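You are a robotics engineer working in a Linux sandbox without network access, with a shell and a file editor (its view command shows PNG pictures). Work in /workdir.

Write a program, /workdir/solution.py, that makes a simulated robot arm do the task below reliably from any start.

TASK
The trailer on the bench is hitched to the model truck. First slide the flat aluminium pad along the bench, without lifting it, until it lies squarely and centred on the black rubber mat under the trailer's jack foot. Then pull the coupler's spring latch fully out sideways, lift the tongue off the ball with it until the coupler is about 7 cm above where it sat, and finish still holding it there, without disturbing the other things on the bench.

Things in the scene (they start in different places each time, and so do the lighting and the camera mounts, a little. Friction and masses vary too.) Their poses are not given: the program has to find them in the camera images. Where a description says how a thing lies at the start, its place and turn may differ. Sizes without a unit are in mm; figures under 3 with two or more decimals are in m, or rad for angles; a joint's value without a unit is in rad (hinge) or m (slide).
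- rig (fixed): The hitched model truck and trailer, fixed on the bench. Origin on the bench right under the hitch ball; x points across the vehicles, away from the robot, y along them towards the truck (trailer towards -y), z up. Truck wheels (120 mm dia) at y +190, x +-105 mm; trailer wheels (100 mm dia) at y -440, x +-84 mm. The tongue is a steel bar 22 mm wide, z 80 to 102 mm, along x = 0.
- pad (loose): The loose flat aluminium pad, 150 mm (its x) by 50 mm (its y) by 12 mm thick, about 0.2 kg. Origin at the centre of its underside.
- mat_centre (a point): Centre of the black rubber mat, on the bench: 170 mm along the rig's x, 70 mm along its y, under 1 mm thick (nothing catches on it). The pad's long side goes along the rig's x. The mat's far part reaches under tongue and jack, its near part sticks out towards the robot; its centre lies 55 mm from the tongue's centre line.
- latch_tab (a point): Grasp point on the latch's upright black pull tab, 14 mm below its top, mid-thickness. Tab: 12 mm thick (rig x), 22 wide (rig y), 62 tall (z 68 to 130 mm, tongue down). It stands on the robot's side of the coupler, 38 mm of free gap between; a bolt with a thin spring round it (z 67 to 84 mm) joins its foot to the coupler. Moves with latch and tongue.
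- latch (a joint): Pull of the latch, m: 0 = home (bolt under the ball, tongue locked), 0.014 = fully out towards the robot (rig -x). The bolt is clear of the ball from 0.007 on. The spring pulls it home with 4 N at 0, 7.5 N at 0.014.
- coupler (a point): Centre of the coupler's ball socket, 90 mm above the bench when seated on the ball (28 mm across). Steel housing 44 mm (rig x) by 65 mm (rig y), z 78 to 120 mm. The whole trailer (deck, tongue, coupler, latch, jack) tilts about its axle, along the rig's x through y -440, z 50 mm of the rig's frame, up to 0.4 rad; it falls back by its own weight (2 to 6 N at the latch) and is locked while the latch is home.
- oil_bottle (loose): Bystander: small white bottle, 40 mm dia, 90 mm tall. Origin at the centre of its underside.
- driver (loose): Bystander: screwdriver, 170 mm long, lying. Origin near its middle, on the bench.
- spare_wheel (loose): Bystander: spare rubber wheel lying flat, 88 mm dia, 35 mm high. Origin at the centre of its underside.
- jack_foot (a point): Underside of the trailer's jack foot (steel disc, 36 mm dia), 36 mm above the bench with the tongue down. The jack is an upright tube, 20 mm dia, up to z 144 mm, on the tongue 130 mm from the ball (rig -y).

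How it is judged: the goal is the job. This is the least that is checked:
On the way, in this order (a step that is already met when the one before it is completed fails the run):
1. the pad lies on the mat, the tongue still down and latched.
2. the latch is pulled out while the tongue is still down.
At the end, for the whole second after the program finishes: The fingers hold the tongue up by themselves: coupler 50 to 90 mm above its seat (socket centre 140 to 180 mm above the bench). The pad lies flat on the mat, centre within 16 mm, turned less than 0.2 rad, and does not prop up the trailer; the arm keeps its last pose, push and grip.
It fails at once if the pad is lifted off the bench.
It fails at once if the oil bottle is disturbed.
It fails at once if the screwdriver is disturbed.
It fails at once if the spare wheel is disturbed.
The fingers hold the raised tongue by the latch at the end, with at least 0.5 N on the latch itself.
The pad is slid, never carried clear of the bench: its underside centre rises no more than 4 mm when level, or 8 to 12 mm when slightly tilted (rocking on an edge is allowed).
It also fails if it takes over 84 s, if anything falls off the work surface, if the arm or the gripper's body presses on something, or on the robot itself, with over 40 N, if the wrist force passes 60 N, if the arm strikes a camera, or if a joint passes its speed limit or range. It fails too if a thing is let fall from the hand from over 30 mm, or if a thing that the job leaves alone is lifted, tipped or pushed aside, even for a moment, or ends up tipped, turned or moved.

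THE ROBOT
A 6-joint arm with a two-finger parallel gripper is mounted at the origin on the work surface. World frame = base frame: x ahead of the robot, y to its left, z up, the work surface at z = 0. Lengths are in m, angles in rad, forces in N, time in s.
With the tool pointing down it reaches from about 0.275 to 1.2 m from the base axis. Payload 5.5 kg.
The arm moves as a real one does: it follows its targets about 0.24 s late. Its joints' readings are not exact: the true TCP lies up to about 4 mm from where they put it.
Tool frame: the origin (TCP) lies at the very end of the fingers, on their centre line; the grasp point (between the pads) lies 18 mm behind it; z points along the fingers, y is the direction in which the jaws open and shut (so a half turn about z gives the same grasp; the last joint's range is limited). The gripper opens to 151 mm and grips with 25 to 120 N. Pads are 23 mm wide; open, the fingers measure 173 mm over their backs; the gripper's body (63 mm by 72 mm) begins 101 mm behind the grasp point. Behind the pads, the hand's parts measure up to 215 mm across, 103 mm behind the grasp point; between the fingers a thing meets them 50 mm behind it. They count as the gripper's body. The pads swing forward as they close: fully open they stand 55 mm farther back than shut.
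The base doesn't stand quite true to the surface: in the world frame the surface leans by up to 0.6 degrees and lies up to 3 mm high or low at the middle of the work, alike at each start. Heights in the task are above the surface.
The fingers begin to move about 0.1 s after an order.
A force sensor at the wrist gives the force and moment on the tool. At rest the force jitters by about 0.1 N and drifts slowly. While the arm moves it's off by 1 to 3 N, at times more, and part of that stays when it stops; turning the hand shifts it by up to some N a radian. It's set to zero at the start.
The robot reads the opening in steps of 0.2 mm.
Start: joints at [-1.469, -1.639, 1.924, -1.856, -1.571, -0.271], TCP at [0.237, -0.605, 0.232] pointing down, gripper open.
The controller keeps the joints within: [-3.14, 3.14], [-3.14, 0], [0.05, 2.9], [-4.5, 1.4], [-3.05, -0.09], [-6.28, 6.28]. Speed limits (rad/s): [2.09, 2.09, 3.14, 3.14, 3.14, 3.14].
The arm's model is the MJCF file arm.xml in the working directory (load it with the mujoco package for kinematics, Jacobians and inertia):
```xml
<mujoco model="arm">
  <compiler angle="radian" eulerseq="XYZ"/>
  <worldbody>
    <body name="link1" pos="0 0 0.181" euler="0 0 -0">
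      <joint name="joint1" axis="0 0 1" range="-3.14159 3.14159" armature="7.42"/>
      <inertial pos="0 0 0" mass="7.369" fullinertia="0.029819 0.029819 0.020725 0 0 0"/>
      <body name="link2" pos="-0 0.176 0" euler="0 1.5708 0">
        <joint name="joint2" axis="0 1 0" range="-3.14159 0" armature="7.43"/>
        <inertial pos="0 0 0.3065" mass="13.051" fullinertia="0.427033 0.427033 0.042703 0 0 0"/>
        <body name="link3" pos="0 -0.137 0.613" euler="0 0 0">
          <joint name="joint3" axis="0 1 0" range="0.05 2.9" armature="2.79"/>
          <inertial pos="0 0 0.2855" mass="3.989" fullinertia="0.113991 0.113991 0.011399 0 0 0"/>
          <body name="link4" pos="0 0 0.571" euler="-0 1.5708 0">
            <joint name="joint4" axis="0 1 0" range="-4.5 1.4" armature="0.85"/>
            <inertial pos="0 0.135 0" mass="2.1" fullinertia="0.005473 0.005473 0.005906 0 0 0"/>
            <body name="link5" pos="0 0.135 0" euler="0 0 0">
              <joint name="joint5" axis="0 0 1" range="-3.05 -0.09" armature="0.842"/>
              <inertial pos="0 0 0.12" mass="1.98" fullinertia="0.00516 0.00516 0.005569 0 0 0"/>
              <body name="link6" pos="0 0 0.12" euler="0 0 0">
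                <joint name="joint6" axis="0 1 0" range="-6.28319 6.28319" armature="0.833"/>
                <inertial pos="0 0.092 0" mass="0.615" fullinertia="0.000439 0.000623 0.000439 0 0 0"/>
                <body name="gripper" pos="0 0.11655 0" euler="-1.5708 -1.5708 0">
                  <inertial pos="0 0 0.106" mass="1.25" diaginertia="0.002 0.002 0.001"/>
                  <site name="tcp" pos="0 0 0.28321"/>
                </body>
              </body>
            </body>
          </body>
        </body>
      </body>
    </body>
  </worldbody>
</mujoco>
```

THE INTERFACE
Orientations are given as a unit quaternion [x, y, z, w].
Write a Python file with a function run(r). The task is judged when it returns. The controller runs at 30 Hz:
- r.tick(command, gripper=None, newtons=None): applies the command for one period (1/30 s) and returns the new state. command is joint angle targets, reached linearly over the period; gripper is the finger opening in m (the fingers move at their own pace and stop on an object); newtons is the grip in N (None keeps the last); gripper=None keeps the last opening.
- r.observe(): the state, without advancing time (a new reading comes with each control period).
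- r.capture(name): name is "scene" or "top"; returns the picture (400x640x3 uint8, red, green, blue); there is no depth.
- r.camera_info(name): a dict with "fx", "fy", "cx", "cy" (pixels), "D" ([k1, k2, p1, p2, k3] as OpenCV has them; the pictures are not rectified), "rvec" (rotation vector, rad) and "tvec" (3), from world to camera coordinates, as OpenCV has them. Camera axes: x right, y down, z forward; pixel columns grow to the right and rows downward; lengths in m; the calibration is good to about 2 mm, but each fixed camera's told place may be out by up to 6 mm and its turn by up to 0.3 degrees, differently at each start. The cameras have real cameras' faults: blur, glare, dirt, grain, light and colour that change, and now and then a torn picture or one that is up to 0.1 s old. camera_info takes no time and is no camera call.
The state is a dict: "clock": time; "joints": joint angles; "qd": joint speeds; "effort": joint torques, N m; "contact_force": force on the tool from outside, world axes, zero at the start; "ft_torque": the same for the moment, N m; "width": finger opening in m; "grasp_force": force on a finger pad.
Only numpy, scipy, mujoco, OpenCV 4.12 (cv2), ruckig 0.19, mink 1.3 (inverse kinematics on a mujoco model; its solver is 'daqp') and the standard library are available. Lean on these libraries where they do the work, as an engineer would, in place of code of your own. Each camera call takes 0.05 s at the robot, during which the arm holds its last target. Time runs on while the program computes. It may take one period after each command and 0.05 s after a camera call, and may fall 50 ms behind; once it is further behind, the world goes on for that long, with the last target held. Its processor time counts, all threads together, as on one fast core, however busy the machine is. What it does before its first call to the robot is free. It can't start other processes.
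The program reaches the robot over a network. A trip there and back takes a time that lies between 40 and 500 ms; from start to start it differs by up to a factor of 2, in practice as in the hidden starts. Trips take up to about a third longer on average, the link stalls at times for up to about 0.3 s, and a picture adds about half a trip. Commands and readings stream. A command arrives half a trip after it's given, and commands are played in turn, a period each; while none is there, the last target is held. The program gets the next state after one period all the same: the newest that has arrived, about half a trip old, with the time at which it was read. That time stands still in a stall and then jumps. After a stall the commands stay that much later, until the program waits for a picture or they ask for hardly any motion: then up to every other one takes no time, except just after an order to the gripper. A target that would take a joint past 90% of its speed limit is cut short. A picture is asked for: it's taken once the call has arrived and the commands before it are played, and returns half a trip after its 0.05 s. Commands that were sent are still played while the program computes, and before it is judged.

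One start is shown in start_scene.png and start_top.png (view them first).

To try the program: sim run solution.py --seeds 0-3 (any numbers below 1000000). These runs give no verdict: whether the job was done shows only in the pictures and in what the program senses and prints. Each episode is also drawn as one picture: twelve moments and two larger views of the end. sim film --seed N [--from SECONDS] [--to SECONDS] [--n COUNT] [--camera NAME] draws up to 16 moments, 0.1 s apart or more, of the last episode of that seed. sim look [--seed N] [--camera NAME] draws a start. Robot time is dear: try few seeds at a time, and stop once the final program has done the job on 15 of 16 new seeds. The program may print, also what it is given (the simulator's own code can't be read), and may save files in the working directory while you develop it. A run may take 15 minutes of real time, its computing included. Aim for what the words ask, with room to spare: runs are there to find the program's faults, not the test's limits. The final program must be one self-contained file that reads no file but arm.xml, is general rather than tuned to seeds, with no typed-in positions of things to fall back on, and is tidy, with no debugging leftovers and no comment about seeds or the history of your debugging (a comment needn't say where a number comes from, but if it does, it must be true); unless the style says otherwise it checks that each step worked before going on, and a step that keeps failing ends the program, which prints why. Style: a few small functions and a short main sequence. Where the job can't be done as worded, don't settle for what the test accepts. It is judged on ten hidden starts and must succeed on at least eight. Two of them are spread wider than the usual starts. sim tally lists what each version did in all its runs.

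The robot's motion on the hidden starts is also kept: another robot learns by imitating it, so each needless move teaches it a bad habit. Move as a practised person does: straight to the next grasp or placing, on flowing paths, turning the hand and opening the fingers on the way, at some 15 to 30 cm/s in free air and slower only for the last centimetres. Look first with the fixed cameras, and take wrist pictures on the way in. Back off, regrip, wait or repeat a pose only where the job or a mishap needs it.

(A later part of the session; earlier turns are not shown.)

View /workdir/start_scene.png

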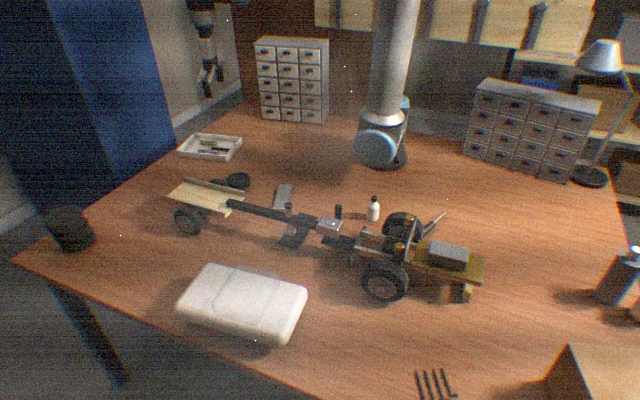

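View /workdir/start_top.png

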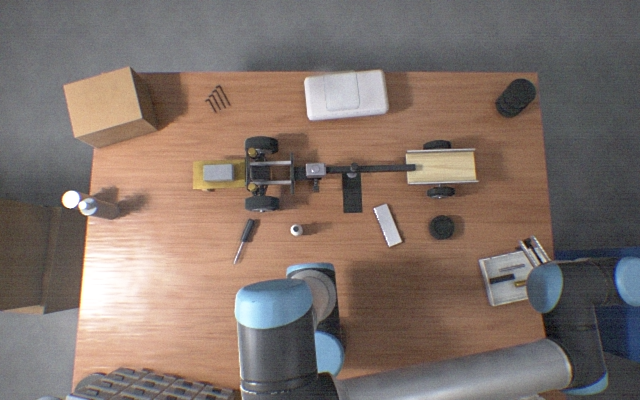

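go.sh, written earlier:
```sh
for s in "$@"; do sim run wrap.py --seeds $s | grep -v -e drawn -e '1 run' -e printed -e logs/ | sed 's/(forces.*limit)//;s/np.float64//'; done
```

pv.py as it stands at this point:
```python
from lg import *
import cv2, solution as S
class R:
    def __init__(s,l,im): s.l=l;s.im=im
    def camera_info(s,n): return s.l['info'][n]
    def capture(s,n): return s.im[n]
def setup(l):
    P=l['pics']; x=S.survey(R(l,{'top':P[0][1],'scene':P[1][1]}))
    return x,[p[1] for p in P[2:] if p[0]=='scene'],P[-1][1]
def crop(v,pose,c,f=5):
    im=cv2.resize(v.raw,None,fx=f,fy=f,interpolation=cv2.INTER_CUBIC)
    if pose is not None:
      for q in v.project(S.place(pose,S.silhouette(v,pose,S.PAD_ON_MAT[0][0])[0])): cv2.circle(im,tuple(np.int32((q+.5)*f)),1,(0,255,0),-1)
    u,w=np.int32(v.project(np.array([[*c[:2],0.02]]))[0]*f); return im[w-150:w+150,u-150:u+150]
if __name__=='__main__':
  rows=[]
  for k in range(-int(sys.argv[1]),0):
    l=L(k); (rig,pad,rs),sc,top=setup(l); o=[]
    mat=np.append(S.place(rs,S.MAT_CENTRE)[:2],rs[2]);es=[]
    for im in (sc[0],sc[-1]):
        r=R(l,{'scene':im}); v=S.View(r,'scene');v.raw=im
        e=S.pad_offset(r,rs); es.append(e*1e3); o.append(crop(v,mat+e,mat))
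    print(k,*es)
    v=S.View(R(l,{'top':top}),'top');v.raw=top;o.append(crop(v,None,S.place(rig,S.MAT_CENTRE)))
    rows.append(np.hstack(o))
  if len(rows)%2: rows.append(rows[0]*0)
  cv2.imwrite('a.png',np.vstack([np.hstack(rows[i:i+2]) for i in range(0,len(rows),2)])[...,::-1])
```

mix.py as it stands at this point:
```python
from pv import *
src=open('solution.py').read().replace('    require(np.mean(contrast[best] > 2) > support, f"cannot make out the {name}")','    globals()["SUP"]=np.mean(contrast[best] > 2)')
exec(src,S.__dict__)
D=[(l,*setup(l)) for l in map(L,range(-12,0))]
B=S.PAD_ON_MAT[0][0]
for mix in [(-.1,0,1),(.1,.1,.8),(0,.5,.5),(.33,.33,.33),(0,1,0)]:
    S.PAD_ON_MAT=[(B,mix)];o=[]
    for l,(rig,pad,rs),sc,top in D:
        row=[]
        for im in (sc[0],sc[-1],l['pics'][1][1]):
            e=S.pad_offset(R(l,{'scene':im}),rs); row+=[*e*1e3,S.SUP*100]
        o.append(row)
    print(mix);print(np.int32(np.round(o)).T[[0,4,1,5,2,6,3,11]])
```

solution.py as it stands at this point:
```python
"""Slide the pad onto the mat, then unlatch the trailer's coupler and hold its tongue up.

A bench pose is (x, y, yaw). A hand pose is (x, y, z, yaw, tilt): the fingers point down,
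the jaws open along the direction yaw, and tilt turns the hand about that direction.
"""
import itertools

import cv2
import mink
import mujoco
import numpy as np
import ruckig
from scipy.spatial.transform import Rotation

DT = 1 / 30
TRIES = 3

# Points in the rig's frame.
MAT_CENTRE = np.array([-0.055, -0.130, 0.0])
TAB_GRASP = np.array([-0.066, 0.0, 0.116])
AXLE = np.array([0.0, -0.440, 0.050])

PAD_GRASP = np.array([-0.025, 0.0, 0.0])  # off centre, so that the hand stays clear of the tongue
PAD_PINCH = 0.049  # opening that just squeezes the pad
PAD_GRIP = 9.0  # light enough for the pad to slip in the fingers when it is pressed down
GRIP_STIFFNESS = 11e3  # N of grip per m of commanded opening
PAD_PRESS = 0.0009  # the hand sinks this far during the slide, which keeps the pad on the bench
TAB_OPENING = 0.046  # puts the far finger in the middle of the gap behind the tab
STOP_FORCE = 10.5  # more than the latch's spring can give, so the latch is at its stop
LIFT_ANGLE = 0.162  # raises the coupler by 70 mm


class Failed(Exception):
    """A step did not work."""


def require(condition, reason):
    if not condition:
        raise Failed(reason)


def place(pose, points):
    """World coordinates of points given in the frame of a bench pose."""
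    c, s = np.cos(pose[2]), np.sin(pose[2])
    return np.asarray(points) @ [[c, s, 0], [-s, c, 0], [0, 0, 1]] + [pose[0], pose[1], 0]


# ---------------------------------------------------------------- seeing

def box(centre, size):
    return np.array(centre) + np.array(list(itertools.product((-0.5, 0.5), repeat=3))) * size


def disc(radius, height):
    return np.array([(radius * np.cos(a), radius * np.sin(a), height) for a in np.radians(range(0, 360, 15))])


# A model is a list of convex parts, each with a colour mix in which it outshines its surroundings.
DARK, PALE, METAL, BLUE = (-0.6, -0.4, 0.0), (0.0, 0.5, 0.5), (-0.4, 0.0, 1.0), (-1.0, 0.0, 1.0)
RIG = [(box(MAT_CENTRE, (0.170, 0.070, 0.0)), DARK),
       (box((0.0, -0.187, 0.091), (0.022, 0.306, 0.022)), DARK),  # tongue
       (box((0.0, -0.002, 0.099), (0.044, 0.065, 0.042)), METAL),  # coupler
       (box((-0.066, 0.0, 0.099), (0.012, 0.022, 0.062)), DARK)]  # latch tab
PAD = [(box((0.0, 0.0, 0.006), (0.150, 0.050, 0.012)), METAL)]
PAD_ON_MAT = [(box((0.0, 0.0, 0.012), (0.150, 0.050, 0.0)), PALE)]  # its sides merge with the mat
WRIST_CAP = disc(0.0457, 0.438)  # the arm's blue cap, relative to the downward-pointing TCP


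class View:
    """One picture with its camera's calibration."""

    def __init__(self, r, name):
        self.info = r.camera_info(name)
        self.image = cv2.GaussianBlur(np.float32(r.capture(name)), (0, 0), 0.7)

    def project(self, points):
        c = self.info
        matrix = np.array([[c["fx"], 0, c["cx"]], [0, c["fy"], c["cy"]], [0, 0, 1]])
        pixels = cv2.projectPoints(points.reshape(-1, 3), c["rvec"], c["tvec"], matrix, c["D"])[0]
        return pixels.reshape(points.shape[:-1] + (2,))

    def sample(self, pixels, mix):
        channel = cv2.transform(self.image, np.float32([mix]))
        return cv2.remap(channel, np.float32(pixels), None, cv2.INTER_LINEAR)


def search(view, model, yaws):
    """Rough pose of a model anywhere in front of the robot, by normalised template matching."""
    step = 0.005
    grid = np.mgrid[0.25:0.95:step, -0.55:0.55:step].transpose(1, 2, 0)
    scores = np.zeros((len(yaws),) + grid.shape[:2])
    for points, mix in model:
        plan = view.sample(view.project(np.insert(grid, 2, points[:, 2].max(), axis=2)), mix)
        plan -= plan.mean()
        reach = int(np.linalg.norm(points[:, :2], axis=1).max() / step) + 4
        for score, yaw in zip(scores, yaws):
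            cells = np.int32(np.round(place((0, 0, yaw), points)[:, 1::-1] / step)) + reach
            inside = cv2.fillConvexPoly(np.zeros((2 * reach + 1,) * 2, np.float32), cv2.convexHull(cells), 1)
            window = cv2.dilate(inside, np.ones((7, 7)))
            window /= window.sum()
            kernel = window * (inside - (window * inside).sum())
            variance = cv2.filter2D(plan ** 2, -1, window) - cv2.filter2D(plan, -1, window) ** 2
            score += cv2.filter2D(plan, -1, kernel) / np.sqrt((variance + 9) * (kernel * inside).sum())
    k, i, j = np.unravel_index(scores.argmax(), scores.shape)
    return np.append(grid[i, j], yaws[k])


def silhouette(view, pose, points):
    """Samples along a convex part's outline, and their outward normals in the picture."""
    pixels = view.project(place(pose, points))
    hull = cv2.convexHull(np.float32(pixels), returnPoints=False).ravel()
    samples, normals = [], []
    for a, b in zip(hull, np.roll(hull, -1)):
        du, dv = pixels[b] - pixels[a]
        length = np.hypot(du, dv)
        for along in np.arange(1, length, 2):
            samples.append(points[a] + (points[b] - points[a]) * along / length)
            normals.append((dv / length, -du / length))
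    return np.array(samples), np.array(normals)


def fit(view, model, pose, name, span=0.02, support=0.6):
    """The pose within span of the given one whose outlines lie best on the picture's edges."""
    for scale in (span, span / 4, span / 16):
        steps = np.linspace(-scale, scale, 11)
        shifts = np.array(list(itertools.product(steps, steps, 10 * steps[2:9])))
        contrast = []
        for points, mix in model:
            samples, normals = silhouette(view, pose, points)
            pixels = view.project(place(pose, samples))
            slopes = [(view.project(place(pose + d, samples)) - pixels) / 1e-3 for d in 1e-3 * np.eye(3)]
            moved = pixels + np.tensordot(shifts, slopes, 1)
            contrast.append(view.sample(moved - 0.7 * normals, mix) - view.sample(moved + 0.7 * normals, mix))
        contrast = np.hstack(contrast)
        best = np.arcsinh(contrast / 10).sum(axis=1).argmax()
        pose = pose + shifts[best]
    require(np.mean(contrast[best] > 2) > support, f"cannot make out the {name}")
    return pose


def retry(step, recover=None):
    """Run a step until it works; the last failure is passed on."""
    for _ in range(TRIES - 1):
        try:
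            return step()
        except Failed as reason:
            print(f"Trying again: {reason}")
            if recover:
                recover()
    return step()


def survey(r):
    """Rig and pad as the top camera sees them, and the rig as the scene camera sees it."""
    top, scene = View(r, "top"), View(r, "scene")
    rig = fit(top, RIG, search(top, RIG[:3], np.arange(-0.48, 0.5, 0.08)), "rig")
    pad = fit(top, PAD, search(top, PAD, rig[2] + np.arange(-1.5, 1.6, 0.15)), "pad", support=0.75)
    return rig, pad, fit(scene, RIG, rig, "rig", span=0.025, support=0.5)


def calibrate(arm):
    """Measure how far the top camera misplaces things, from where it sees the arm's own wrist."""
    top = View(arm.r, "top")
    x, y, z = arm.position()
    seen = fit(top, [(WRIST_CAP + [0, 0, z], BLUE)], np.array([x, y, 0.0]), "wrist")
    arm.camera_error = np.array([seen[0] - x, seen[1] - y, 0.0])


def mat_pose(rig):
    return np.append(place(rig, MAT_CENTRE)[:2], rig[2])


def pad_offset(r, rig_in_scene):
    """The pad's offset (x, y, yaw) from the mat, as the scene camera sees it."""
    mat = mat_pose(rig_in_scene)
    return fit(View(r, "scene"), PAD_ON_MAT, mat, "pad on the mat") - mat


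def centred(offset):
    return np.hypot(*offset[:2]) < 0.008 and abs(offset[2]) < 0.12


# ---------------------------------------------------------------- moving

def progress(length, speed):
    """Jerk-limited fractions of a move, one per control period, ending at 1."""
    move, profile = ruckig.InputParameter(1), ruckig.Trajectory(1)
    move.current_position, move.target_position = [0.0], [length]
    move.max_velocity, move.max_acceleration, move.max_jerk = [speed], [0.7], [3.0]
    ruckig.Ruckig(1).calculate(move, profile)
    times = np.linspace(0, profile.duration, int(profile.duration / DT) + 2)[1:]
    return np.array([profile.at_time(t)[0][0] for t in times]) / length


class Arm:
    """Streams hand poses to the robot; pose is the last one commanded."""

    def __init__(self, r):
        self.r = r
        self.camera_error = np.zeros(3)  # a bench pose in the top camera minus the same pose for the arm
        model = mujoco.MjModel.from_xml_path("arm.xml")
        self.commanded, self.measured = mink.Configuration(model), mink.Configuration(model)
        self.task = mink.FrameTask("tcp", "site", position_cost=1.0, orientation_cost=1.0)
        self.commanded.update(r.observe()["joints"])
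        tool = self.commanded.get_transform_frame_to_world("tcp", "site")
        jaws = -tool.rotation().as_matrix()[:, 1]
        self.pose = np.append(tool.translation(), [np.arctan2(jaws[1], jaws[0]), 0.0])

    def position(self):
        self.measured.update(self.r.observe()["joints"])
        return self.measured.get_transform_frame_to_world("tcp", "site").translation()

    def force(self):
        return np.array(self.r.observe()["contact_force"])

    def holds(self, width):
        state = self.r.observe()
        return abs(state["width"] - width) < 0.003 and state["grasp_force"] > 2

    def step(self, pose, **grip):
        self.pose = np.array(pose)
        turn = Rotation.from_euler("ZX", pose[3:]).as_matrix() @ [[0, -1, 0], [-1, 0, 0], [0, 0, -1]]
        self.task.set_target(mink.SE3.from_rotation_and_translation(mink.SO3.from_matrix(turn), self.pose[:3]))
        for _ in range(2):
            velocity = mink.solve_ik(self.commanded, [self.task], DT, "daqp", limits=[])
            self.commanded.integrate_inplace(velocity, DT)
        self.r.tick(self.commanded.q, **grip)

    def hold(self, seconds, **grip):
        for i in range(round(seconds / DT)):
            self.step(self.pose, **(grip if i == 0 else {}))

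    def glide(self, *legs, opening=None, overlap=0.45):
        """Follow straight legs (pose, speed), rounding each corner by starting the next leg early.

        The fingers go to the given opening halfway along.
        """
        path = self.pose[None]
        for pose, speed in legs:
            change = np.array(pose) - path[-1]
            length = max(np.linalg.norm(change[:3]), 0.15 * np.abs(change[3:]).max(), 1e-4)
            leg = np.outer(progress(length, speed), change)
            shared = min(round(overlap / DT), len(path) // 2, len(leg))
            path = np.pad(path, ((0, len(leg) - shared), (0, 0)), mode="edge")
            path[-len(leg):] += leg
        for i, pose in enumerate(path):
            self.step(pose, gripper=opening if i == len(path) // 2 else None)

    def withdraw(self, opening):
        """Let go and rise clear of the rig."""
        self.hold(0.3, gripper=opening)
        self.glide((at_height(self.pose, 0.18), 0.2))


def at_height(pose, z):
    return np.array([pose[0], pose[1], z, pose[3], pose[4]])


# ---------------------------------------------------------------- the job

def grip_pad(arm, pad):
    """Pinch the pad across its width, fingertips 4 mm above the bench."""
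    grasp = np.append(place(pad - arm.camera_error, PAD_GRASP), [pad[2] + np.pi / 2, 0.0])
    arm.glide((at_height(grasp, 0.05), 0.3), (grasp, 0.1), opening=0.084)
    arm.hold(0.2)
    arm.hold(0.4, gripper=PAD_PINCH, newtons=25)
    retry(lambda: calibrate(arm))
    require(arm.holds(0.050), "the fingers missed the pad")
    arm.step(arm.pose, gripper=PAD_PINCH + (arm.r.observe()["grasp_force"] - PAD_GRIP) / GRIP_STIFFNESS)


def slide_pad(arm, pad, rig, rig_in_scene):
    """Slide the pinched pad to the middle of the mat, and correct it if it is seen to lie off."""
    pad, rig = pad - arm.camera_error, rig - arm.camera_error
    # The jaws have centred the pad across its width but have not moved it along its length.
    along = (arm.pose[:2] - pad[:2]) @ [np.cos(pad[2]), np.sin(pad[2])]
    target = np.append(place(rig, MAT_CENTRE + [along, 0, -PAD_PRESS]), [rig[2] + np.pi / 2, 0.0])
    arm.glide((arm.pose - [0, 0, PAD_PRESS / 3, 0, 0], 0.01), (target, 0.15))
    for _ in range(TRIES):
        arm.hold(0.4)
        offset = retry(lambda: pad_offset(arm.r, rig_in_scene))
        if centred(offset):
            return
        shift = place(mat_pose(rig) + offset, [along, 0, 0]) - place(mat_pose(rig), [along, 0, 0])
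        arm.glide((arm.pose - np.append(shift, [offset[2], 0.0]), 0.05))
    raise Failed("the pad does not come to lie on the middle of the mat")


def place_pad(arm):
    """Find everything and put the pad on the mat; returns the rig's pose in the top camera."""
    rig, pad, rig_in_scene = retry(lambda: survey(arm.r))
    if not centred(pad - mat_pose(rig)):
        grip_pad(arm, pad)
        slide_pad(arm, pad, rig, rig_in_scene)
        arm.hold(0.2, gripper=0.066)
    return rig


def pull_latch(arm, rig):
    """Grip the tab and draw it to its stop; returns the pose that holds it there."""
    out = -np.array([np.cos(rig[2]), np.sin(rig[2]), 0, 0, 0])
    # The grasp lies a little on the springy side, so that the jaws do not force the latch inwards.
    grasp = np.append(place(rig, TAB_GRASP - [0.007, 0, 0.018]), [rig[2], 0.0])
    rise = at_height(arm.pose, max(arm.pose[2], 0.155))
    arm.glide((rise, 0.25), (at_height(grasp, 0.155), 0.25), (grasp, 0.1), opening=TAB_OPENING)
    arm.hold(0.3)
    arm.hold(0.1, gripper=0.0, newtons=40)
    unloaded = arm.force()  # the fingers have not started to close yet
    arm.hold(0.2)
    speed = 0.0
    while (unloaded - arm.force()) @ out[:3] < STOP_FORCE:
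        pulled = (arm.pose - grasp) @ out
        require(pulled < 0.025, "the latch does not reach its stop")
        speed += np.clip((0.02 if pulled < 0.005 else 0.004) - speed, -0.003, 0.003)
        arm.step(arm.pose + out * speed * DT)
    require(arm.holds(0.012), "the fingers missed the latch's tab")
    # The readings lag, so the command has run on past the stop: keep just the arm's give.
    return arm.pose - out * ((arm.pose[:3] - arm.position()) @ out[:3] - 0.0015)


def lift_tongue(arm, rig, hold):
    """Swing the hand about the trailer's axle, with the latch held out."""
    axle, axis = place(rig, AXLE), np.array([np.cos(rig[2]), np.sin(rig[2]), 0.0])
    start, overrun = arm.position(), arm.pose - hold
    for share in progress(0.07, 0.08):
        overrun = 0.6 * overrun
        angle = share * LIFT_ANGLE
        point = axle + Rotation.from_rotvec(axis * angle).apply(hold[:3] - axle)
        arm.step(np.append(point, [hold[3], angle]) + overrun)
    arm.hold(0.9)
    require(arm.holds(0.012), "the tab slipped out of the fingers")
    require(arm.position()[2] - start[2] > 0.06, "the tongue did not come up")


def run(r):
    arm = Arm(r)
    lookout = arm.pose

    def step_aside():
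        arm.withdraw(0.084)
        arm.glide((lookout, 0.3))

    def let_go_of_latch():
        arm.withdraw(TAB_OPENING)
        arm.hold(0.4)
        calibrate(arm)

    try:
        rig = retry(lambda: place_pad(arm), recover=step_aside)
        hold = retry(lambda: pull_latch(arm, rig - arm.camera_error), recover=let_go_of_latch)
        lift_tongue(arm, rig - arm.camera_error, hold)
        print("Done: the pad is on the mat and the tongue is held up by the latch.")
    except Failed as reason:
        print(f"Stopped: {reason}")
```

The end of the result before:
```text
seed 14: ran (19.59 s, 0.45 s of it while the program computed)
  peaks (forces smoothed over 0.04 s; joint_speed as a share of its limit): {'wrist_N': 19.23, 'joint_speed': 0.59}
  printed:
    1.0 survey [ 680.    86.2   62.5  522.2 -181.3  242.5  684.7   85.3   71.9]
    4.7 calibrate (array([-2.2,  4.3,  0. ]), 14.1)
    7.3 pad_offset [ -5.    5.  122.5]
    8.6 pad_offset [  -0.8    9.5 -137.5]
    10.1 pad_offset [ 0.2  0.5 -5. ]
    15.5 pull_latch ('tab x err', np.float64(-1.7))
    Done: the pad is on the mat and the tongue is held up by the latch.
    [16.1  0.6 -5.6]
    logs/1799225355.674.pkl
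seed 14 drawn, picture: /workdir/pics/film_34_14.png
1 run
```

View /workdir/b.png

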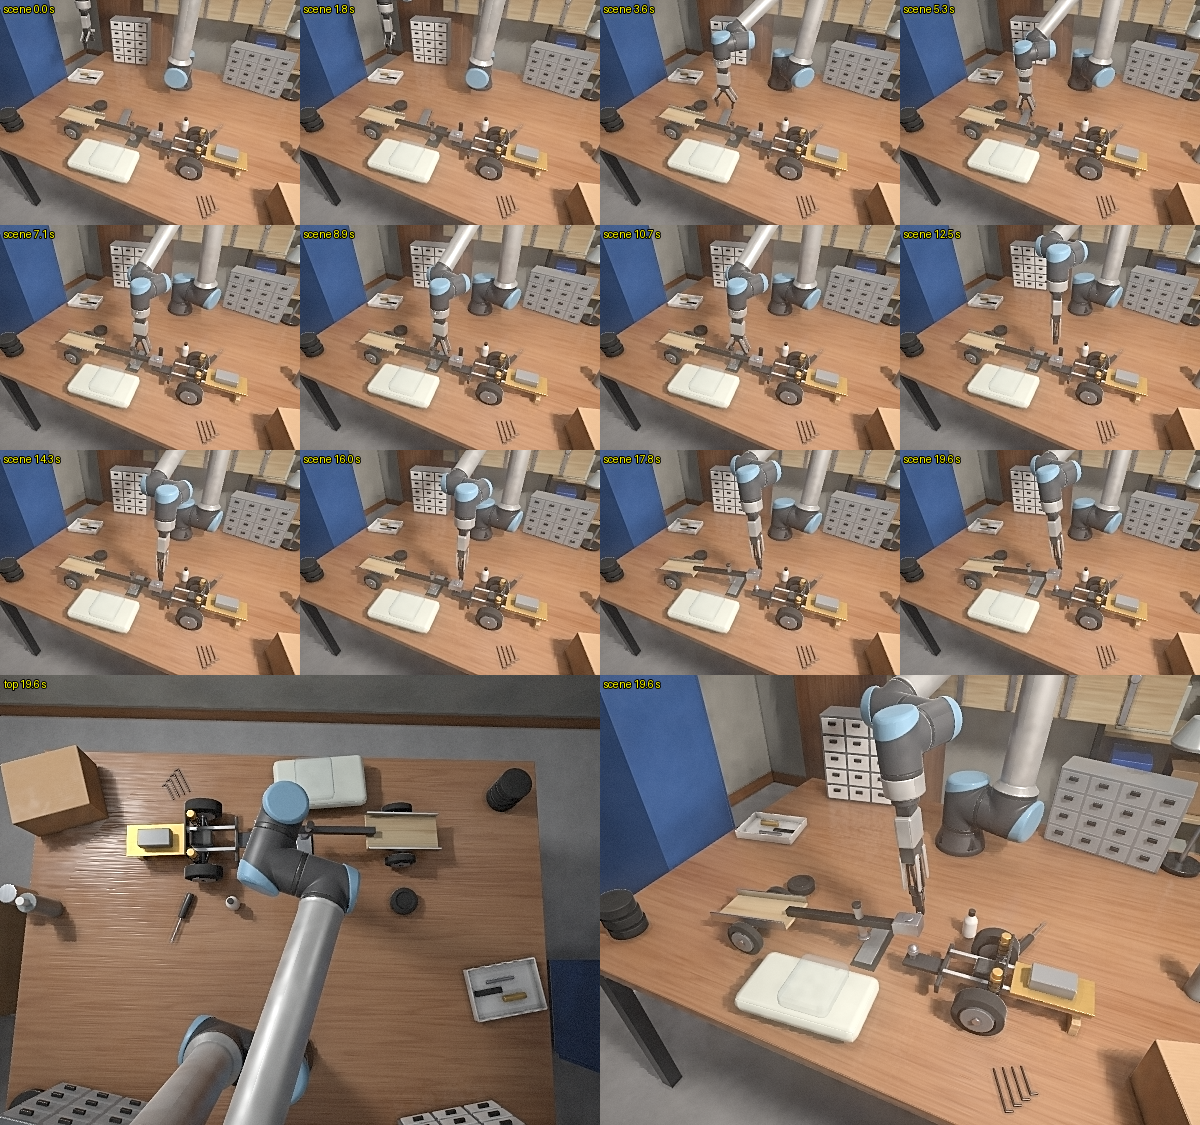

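```bash
cd /workdir; python - <<'E'
s=open('solution.py').read()
def rep(a,b):
    global s
    assert a in s,a
    s=s.replace(a,b)
rep("span=0.02, support=0.6):","span=0.02, support=0.6, turn=True):")
rep("10 * steps[2:9])","10 * steps[2:9] if turn else [0.0])")
rep('0.0]), "wrist")','0.0]), "wrist", turn=False)')
rep('"pad on the mat") - mat','"pad on the mat", turn=False) - mat')
rep('''"""The pad's offset (x, y, yaw) from the mat, as the scene camera sees it."""''','''"""The held pad's offset from the mat in the scene camera; the jaws keep it square to the mat."""''')
rep('''        shift = place(mat_pose(rig) + offset, [along, 0, 0]) - place(mat_pose(rig), [along, 0, 0])
        arm.glide((arm.pose - np.append(shift, [offset[2], 0.0]), 0.05))
''','''        arm.glide((arm.pose - [offset[0], offset[1], 0, 0, 0], 0.05))
''')
rep("abs(offset[2]) < 0.12","abs(offset[2]) < 0.08")
open('solution.py','w').write(s)
E
sed -i 's/range(-12,0)/range(-15,0)/;s/for mix in .*/for mix in [S.PALE]:/' mix.py; python mix.py
cat > pv2.py <<'E'
s=open('pv.py').read().replace("e=S.pad_offset(r,rs)","e=S.fit(v,S.PAD_ON_MAT,mat,'p',support=0)-mat")
exec(s)
E
sh go.sh 100 101 102 103 104 105 106 107; python pv2.py 8
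```

View /workdir/a.png

```text
(0.0, 0.5, 0.5)
[[ 4 -1  2  2  3  1  3  3 -1  5  2  1 -6  2 -5]
 [ 4 10  4  2  4  2  1  4  1  4  6  2 -5  2  2]
 [ 0 -6  0 -2 -3 -1  0 -3 -5 -1 -3 -1  7 -2 11]
 [ 1  9  0 -3 -1  0 -1 -2 -2 -1 -3  0  7 -2  0]
 [ 0  0  0  0  0  0  0  0  0  0  0  0  0  0  0]
 [ 0  0  0  0  0  0  0  0  0  0  0  0  0  0  0]
 [78 68 79 78 80 84 78 82 54 84 83 83 75 90 69]
 [42 42 57 56 43 43 30 43 42 52 36 35 40 38 50]]
seed 100: ran (17.03 s, 0.44 s of it while the program computed)
  peaks : {'wrist_N': 19.01, 'joint_speed': 0.59}
    0.9 survey [656.8 151.  -72.5 473.2 -88.3 252.5 657.7 161.  -75.6]
    4.9 calibrate (array([-2.8, -9. ,  0. ]), 21.0)
    7.3 pad_offset [5.2 3.  0. ]
    13.0 pull_latch ('tab x err', (-3.1))
    Done: the pad is on the mat and the tongue is held up by the latch.
    [15.3 -2.2 -7.5]
seed 101: ran (18.04 s, 0.41 s of it while the program computed)
  peaks : {'wrist_N': 20.44, 'joint_speed': 0.59}
    1.0 survey [ 649.2  121.5   10.   469.8 -102.8  -95.   651.1  123.1   22.5]
    5.0 calibrate (array([-1.2, -0.5,  0. ]), 13.2)
    7.4 pad_offset [ 4.5 -1.   0. ]
    13.8 pull_latch ('tab x err', (-5.5))
    Done: the pad is on the mat and the tongue is held up by the latch.
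    [17.4 -1.1 -5.2]
seed 102: ran (16.87 s, 0.45 s of it while the program computed)
  peaks : {'wrist_N': 22.52, 'joint_speed': 0.6}
    0.9 survey [ 585.   -16.5  -30.   404.  -275.8   22.5  577.5  -19.6  -20.6]
    4.3 calibrate (array([4.2, 3.2, 0. ]), 13.7)
    6.8 pad_offset [3.2 0.5 0. ]
    12.8 pull_latch ('tab x err', (-4.1))
    Done: the pad is on the mat and the tongue is held up by the latch.
    [17.7 -1.3 -7.2]
seed 103: ran (16.56 s, 0.42 s of it while the program computed)
  peaks : {'wrist_N': 18.37, 'joint_speed': 0.58}
    0.9 survey [ 644.5  -37.5   60.   494.2 -343.8  187.5  649.5  -51.9   53.8]
    4.3 calibrate (array([-1.5, 11.2,  0. ]), 18.7)
    6.9 pad_offset [ 3.  -3.8  0. ]
    12.4 pull_latch ('tab x err', (-2.8))
    Done: the pad is on the mat and the tongue is held up by the latch.
    [16.6 -1.4 -5.4]
seed 104: ran (16.16 s, 0.45 s of it while the program computed)
  peaks : {'wrist_N': 19.95, 'joint_speed': 0.59}
    0.9 survey [ 621.    80.   -57.5  427.8 -146.  -125.   631.9   80.   -63.7]
    4.6 calibrate (array([-5. ,  2.3,  0. ]), 13.2)
    7.0 pad_offset [ 0.5 -1.8  0. ]
    12.1 pull_latch ('tab x err', (-0.7))
    Done: the pad is on the mat and the tongue is held up by the latch.
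    [16.8 -2.  -5.9]
seed 105: ran (18.15 s, 0.47 s of it while the program computed)
  peaks : {'wrist_N': 21.94, 'joint_speed': 0.59}
    1.0 survey [ 671.   101.5   -2.5  490.8 -187.    32.5  654.8   87.4   10. ]
    4.8 calibrate (array([4.2, 7.3, 0. ]), 15.0)
    7.4 pad_offset [1.  0.8 0. ]
    13.9 pull_latch ('tab x err', (-5.8))
    Done: the pad is on the mat and the tongue is held up by the latch.
    [18.2 -3.3 -6.2]
seed 106: ran (17.35 s, 0.45 s of it while the program computed)
  peaks : {'wrist_N': 20.44, 'joint_speed': 0.59}
    1.1 survey [ 611.8 -108.8  -10.   444.2 -402.5 -242.5  608.6 -108.1    8.8]
    4.5 calibrate (array([-1.5, -2.2,  0. ]), 14.9)
    7.2 pad_offset [ 2.  -2.3  0. ]
    13.0 pull_latch ('tab x err', (-3.3))
    Done: the pad is on the mat and the tongue is held up by the latch.
    [18.5 -2.5 -4.2]
seed 107: ran (18.06 s, 0.44 s of it while the program computed)
  peaks : {'wrist_N': 19.65, 'joint_speed': 0.6}
    1.0 survey [ 632.2  101.7   35.   465.5 -205.5  432.5  639.8  109.2   41.3]
    4.8 calibrate (array([-1.5, -4.5,  0. ]), 18.9)
    7.6 pad_offset [7.5 0.  0. ]
    13.8 pull_latch ('tab x err', (-5.3))
    Done: the pad is on the mat and the tongue is held up by the latch.
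    [16.6 -2.1 -6.2]
-8 [ 4.   0.3 67.5] [ 4.5  1.  57.5]
-7 [  2.8   1.  -40. ] [3. 0. 0.]
-6 [  3.2   0.8 -47.5] [  1.    0.8 -25. ]
-5 [  2.5  -3.8 -57.5] [  3.2  -3.3 -50. ]
-4 [  1.   -1.5 -10. ] [  1.   -1.5 -10. ]
-3 [  4.2   0.3 -45. ] [  7.2   0.3 -42.5]
-2 [ 1.8 -2.3  2.5] [ 3.2 -1.5 10. ]
-1 [7.5 0.  0. ] [ 5.5 -1.5 32.5]
```

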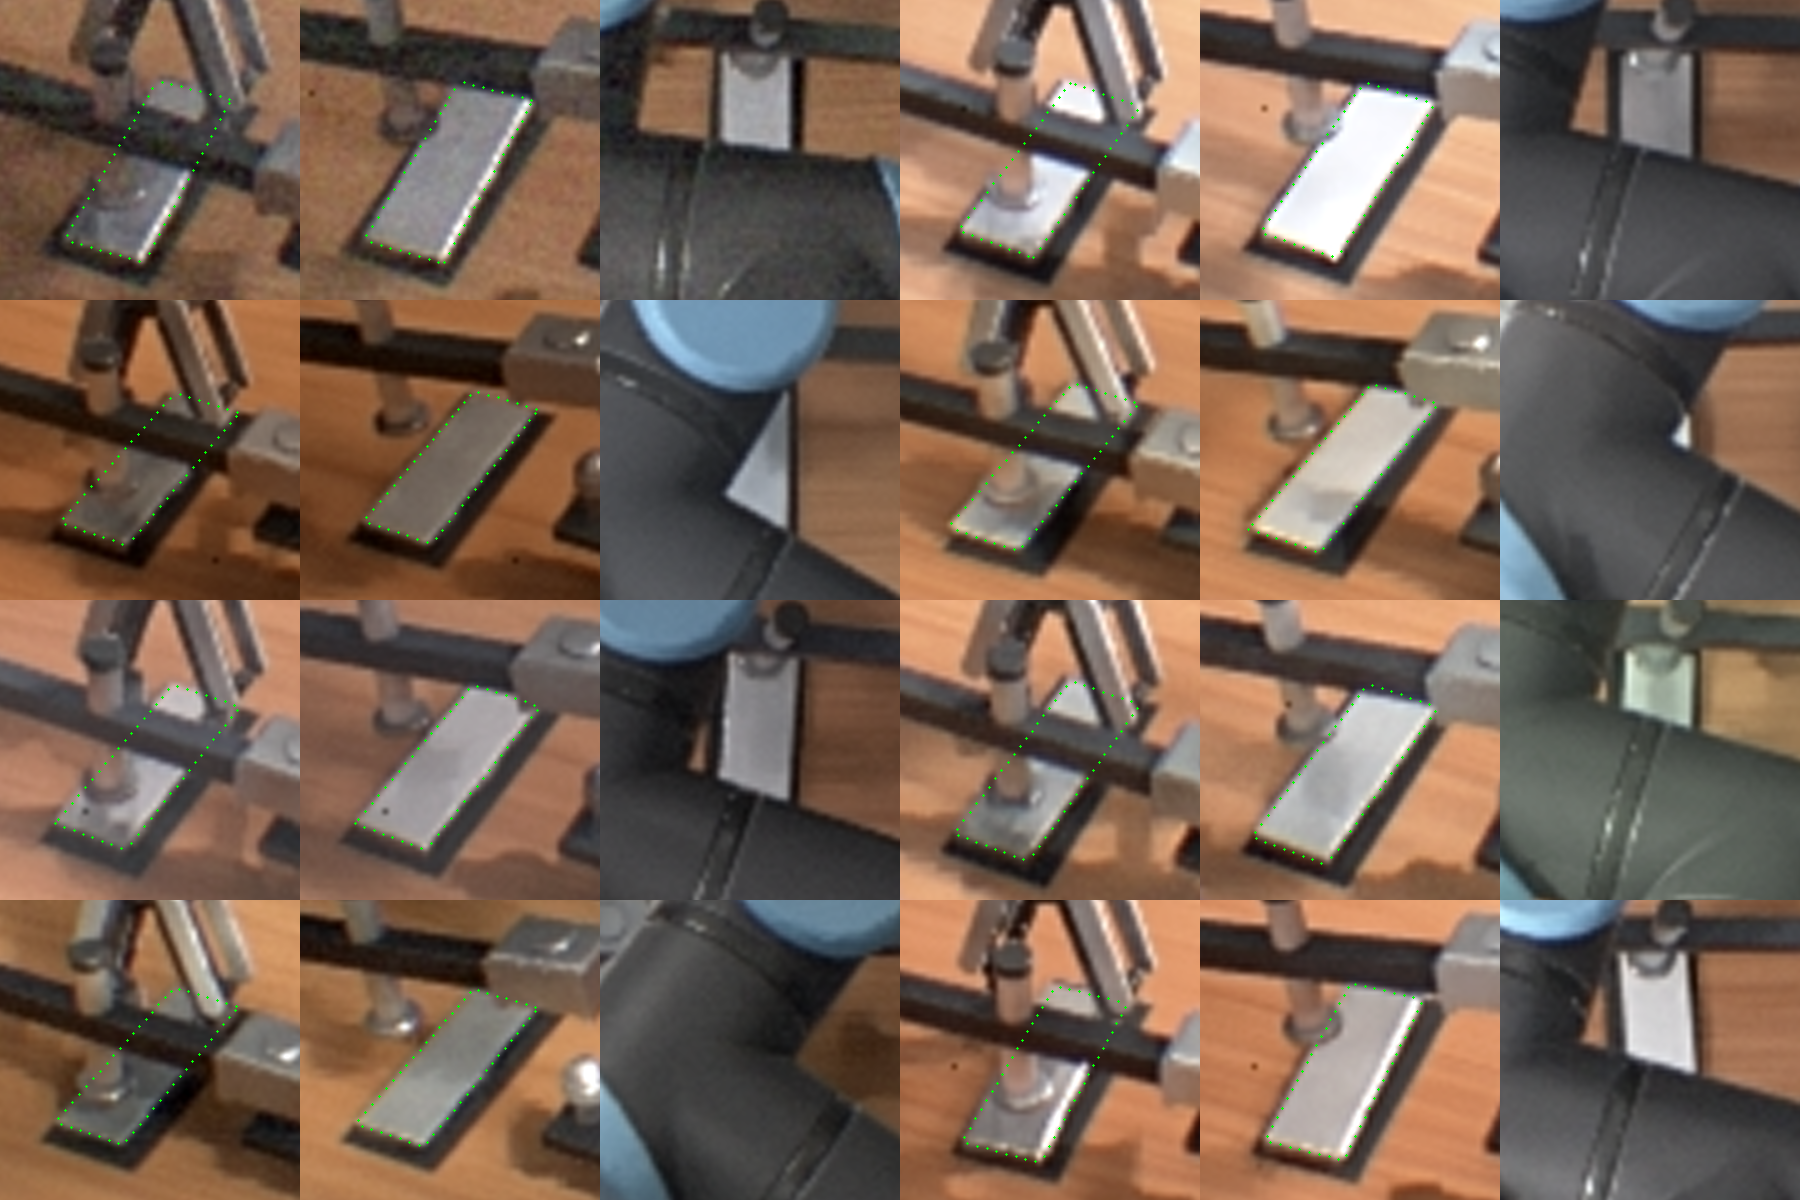

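```bash
cd /workdir; python - <<'E'
s=open('solution.py').read()
def rep(a,b):
    global s
    assert a in s,a
    s=s.replace(a,b)
rep('''        grip_pad(arm, pad)
''','''        arm.camera_error = (rig - rig_in_scene) * [0.4, 0.5, 0.0]  # first guess: between the two cameras
        grip_pad(arm, pad)
''')
rep('"pad on the mat", turn','"pad on the mat", support=0.5, turn')
rep('''        if centred(offset):''','''        require(arm.holds(0.050), "the pad slipped out of the fingers")
        if centred(offset):''')
rep("< 0.008 and","< 0.009 and")
open('solution.py','w').write(s)
E
sh go.sh $(seq 200 215) | grep -v -e survey
cat > fin.py <<'E'
from pv import *
from scipy.spatial.transform import Rotation as Ro
o=[]
for k in range(-16,0):
    l=L(k); (rig,pad,rs),sc,top=setup(l); v=S.View(R(l,{'scene':sc[-1]}),'scene'); mat=S.mat_pose(rs)
    e=S.fit(v,S.PAD_ON_MAT,mat,'p',support=0)-mat
    def sc_(a):
        t=0
        for P,mix in S.RIG[1:3]:
            s,n=S.silhouette(v,rs,Ro.from_rotvec([a,0,0]).apply(P-S.AXLE)+S.AXLE); p=v.project(S.place(rs,s))[None]
            t+=np.arcsinh((v.sample(p-.7*n,mix)-v.sample(p+.7*n,mix))/10).sum()
        return t
    a=max(np.arange(0,.25,.002),key=sc_)
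    n0,n1=l['pics'][2][3],l['pics'][3][3]
    base=np.mean([s['contact_force'][2] for s in l['log'][n0-14:n0-8]]); fz=np.array([s['contact_force'][2] for s in l['log'][n0:n1]])-base
    print(k,'pad',e*1e3,'rise %.0f'%(440*np.sin(a)+40*(np.cos(a)-1)),'press %.1f..%.1f'%(fz.min(),fz.max()))
    A,B=l['pics'][1][1],sc[-1]
    o.append(np.hstack([A[150:300,190:490],B[150:300,190:490]]))
cv2.imwrite('b.png',np.vstack([np.hstack(o[i:i+2]) for i in range(0,16,2)])[...,::-1])
E
python fin.py; python -c "
import cv2;cv2.imwrite('b.png',cv2.resize(cv2.imread('b.png'),None,fx=1.5,fy=1.5,interpolation=cv2.INTER_CUBIC))"
```

View /workdir/b.png

```text
seed 200: ran (17.25 s, 0.46 s of it while the program computed)
  peaks : {'wrist_N': 18.6, 'joint_speed': 0.6}
    4.8 calibrate (array([-4.5, -5. ,  0. ]), 15.3)
    7.3 pad_offset [ 3.8 -0.3  0. ]
    12.9 pull_latch ('tab x err', (-2.5))
    Done: the pad is on the mat and the tongue is held up by the latch.
    [15.9 -1.6 -4.3]
seed 201: ran (16.96 s, 0.49 s of it while the program computed)
  peaks : {'wrist_N': 18.94, 'joint_speed': 0.6}
    4.6 calibrate (array([-1.2,  2.3,  0. ]), 13.4)
    7.0 pad_offset [ 2.5 -2.   0. ]
    12.9 pull_latch ('tab x err', (-4.4))
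    Done: the pad is on the mat and the tongue is held up by the latch.
    [18.  -0.5 -6.5]
seed 202: ran (16.66 s, 0.48 s of it while the program computed)
  peaks : {'wrist_N': 17.76, 'joint_speed': 0.58}
    4.3 calibrate (array([ 0.8, -1.2,  0. ]), 13.6)
    6.9 pad_offset [ 3.2 -1.5  0. ]
    12.6 pull_latch ('tab x err', (-3.4))
    Done: the pad is on the mat and the tongue is held up by the latch.
    [16.5 -1.5 -4.8]
seed 203: ran (17.62 s, 0.47 s of it while the program computed)
  peaks : {'wrist_N': 22.17, 'joint_speed': 0.6}
    5.2 calibrate (array([-2.2,  6.3,  0. ]), 13.4)
    7.7 pad_offset [4.2 1.3 0. ]
    13.4 pull_latch ('tab x err', (-3.1))
    Done: the pad is on the mat and the tongue is held up by the latch.
    [15.6  0.1 -6.3]
seed 204: ran (19.42 s, 0.88 s of it while the program computed)
  peaks : {'wrist_N': 18.43, 'joint_speed': 0.59}
    Trying again: cannot make out the pad
    6.2 calibrate (array([ 1.8, -3.8,  0. ]), 13.4)
    8.9 pad_offset [ 1.2 -0.8  0. ]
    15.1 pull_latch ('tab x err', (-5.1))
    Done: the pad is on the mat and the tongue is held up by the latch.
    [16.3 -2.5 -5.8]
seed 205: ran (18.02 s, 0.42 s of it while the program computed)
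  peaks : {'wrist_N': 17.76, 'joint_speed': 0.59}
    4.8 calibrate (array([-1. ,  3.3,  0. ]), 13.4)
    7.5 pad_offset [ 1.5 -1.   0. ]
    13.8 pull_latch ('tab x err', (-5.5))
    Done: the pad is on the mat and the tongue is held up by the latch.
    [15.5 -3.5 -5.1]
seed 206: ran (16.45 s, 0.46 s of it while the program computed)
  peaks : {'wrist_N': 19.04, 'joint_speed': 0.59}
    4.5 calibrate (array([-1.5,  3.2,  0. ]), 13.2)
    7.1 pad_offset [ 1.8 -2.   0. ]
    12.3 pull_latch ('tab x err', (-1.0))
    Done: the pad is on the mat and the tongue is held up by the latch.
    [16.8 -0.9 -5.5]
seed 207: ran (16.83 s, 0.44 s of it while the program computed)
  peaks : {'wrist_N': 17.16, 'joint_speed': 0.59}
    4.6 calibrate (array([-6.8, -1.5,  0. ]), 15.1)
    7.1 pad_offset [0.8 2.  0. ]
    12.8 pull_latch ('tab x err', (-3.5))
    Done: the pad is on the mat and the tongue is held up by the latch.
    [15.3 -2.3 -5.6]
seed 208: ran (16.67 s, 0.43 s of it while the program computed)
  peaks : {'wrist_N': 19.73, 'joint_speed': 0.59}
    4.5 calibrate (array([-3.2, -0.3,  0. ]), 13.1)
    6.8 pad_offset [ 4. -2.  0.]
    12.6 pull_latch ('tab x err', (-3.4))
    Done: the pad is on the mat and the tongue is held up by the latch.
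    [15.6 -1.  -4.6]
seed 209: ran (17.22 s, 0.45 s of it while the program computed)
  peaks : {'wrist_N': 16.67, 'joint_speed': 0.59}
    4.8 calibrate (array([ 0., -7.,  0.]), 16.2)
    7.3 pad_offset [ 3.2 -1.3  0. ]
    13.1 pull_latch ('tab x err', (-3.6))
    Done: the pad is on the mat and the tongue is held up by the latch.
    [16.4 -3.8 -4.7]
seed 210: ran (16.44 s, 0.46 s of it while the program computed)
  peaks : {'wrist_N': 19.74, 'joint_speed': 0.6}
    4.3 calibrate (array([-1.5, -8.2,  0. ]), 16.3)
    6.8 pad_offset [ 5.  -2.8  0. ]
    12.4 pull_latch ('tab x err', (-3.4))
    Done: the pad is on the mat and the tongue is held up by the latch.
    [18.2 -1.8 -7.5]
seed 211: ran (16.85 s, 0.46 s of it while the program computed)
  peaks : {'wrist_N': 21.19, 'joint_speed': 0.6}
    4.8 calibrate (array([-7.2, -2.8,  0. ]), 14.2)
    7.2 pad_offset [ 2.2 -0.8  0. ]
    12.7 pull_latch ('tab x err', (-1.3))
    Done: the pad is on the mat and the tongue is held up by the latch.
    [16.4 -1.9 -4.3]
seed 212: ran (17.39 s, 0.43 s of it while the program computed)
  peaks : {'wrist_N': 18.93, 'joint_speed': 0.59}
    4.2 calibrate (array([-0.8, -1.7,  0. ]), 13.2)
    7.0 pad_offset [ 2.  -2.8  0. ]
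    13.2 pull_latch ('tab x err', (-5.6))
    Done: the pad is on the mat and the tongue is held up by the latch.
    [18.5 -1.5 -5.5]
seed 213: ran (17.07 s, 0.45 s of it while the program computed)
  peaks : {'wrist_N': 19.99, 'joint_speed': 0.6}
    4.9 calibrate (array([-5.2,  2.3,  0. ]), 13.5)
    7.4 pad_offset [2. 1. 0.]
    12.7 pull_latch ('tab x err', (-1.6))
    Done: the pad is on the mat and the tongue is held up by the latch.
    [16.9  0.1 -4.9]
seed 214: ran (16.72 s, 0.43 s of it while the program computed)
  peaks : {'wrist_N': 18.35, 'joint_speed': 0.59}
    4.8 calibrate (array([-4.8, -1.3,  0. ]), 14.1)
    7.1 pad_offset [ 2. -3.  0.]
    12.7 pull_latch ('tab x err', (-3.0))
    Done: the pad is on the mat and the tongue is held up by the latch.
    [17.4  0.8 -5.5]
seed 215: ran (16.19 s, 0.47 s of it while the program computed)
  peaks : {'wrist_N': 19.69, 'joint_speed': 0.59}
    4.1 calibrate (array([-2. ,  3.2,  0. ]), 15.8)
    6.7 pad_offset [ 1.2 -5.8  0. ]
    12.2 pull_latch ('tab x err', (-2.5))
    Done: the pad is on the mat and the tongue is held up by the latch.
    [19.3 -1.3 -6.6]
-16 pad [ 5.8 -0.5 17.5] rise 69 press 7.7..15.4
-15 pad [  1.8   0.  -25. ] rise 70 press 7.1..14.6
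-14 pad [ 4.8 -1.5 15. ] rise 69 press 6.6..10.8
-13 pad [  4.5   1.5 -15. ] rise 70 press 11.4..20.7
Traceback (most recent call last):
  File "/workdir/fin.py", line 5, in <module>
    l=L(k); (rig,pad,rs),sc,top=setup(l); v=S.View(R(l,{'scene':sc[-1]}),'scene'); mat=S.mat_pose(rs)
                                ~~~~~^^^
  File "/workdir/pv.py", line 8, in setup
    P=l['pics']; x=S.survey(R(l,{'top':P[0][1],'scene':P[1][1]}))
                   ~~~~~~~~^^^^^^^^^^^^^^^^^^^^^^^^^^^^^^^^^^^^^^
  File "/workdir/solution.py", line 157, in survey
    pad = fit(top, PAD, search(top, PAD, rig[2] + np.arange(-1.5, 1.6, 0.15)), "pad", support=0.75)
  File "/workdir/solution.py", line 137, in fit
    require(np.mean(contrast[best] > 2) > support, f"cannot make out the {name}")
    ~~~~~~~^^^^^^^^^^^^^^^^^^^^^^^^^^^^^^^^^^^^^^^^^^^^^^^^^^^^^^^^^^^^^^^^^^^^^^
  File "/workdir/solution.py", line 39, in require
    raise Failed(reason)
solution.Failed: cannot make out the pad
```

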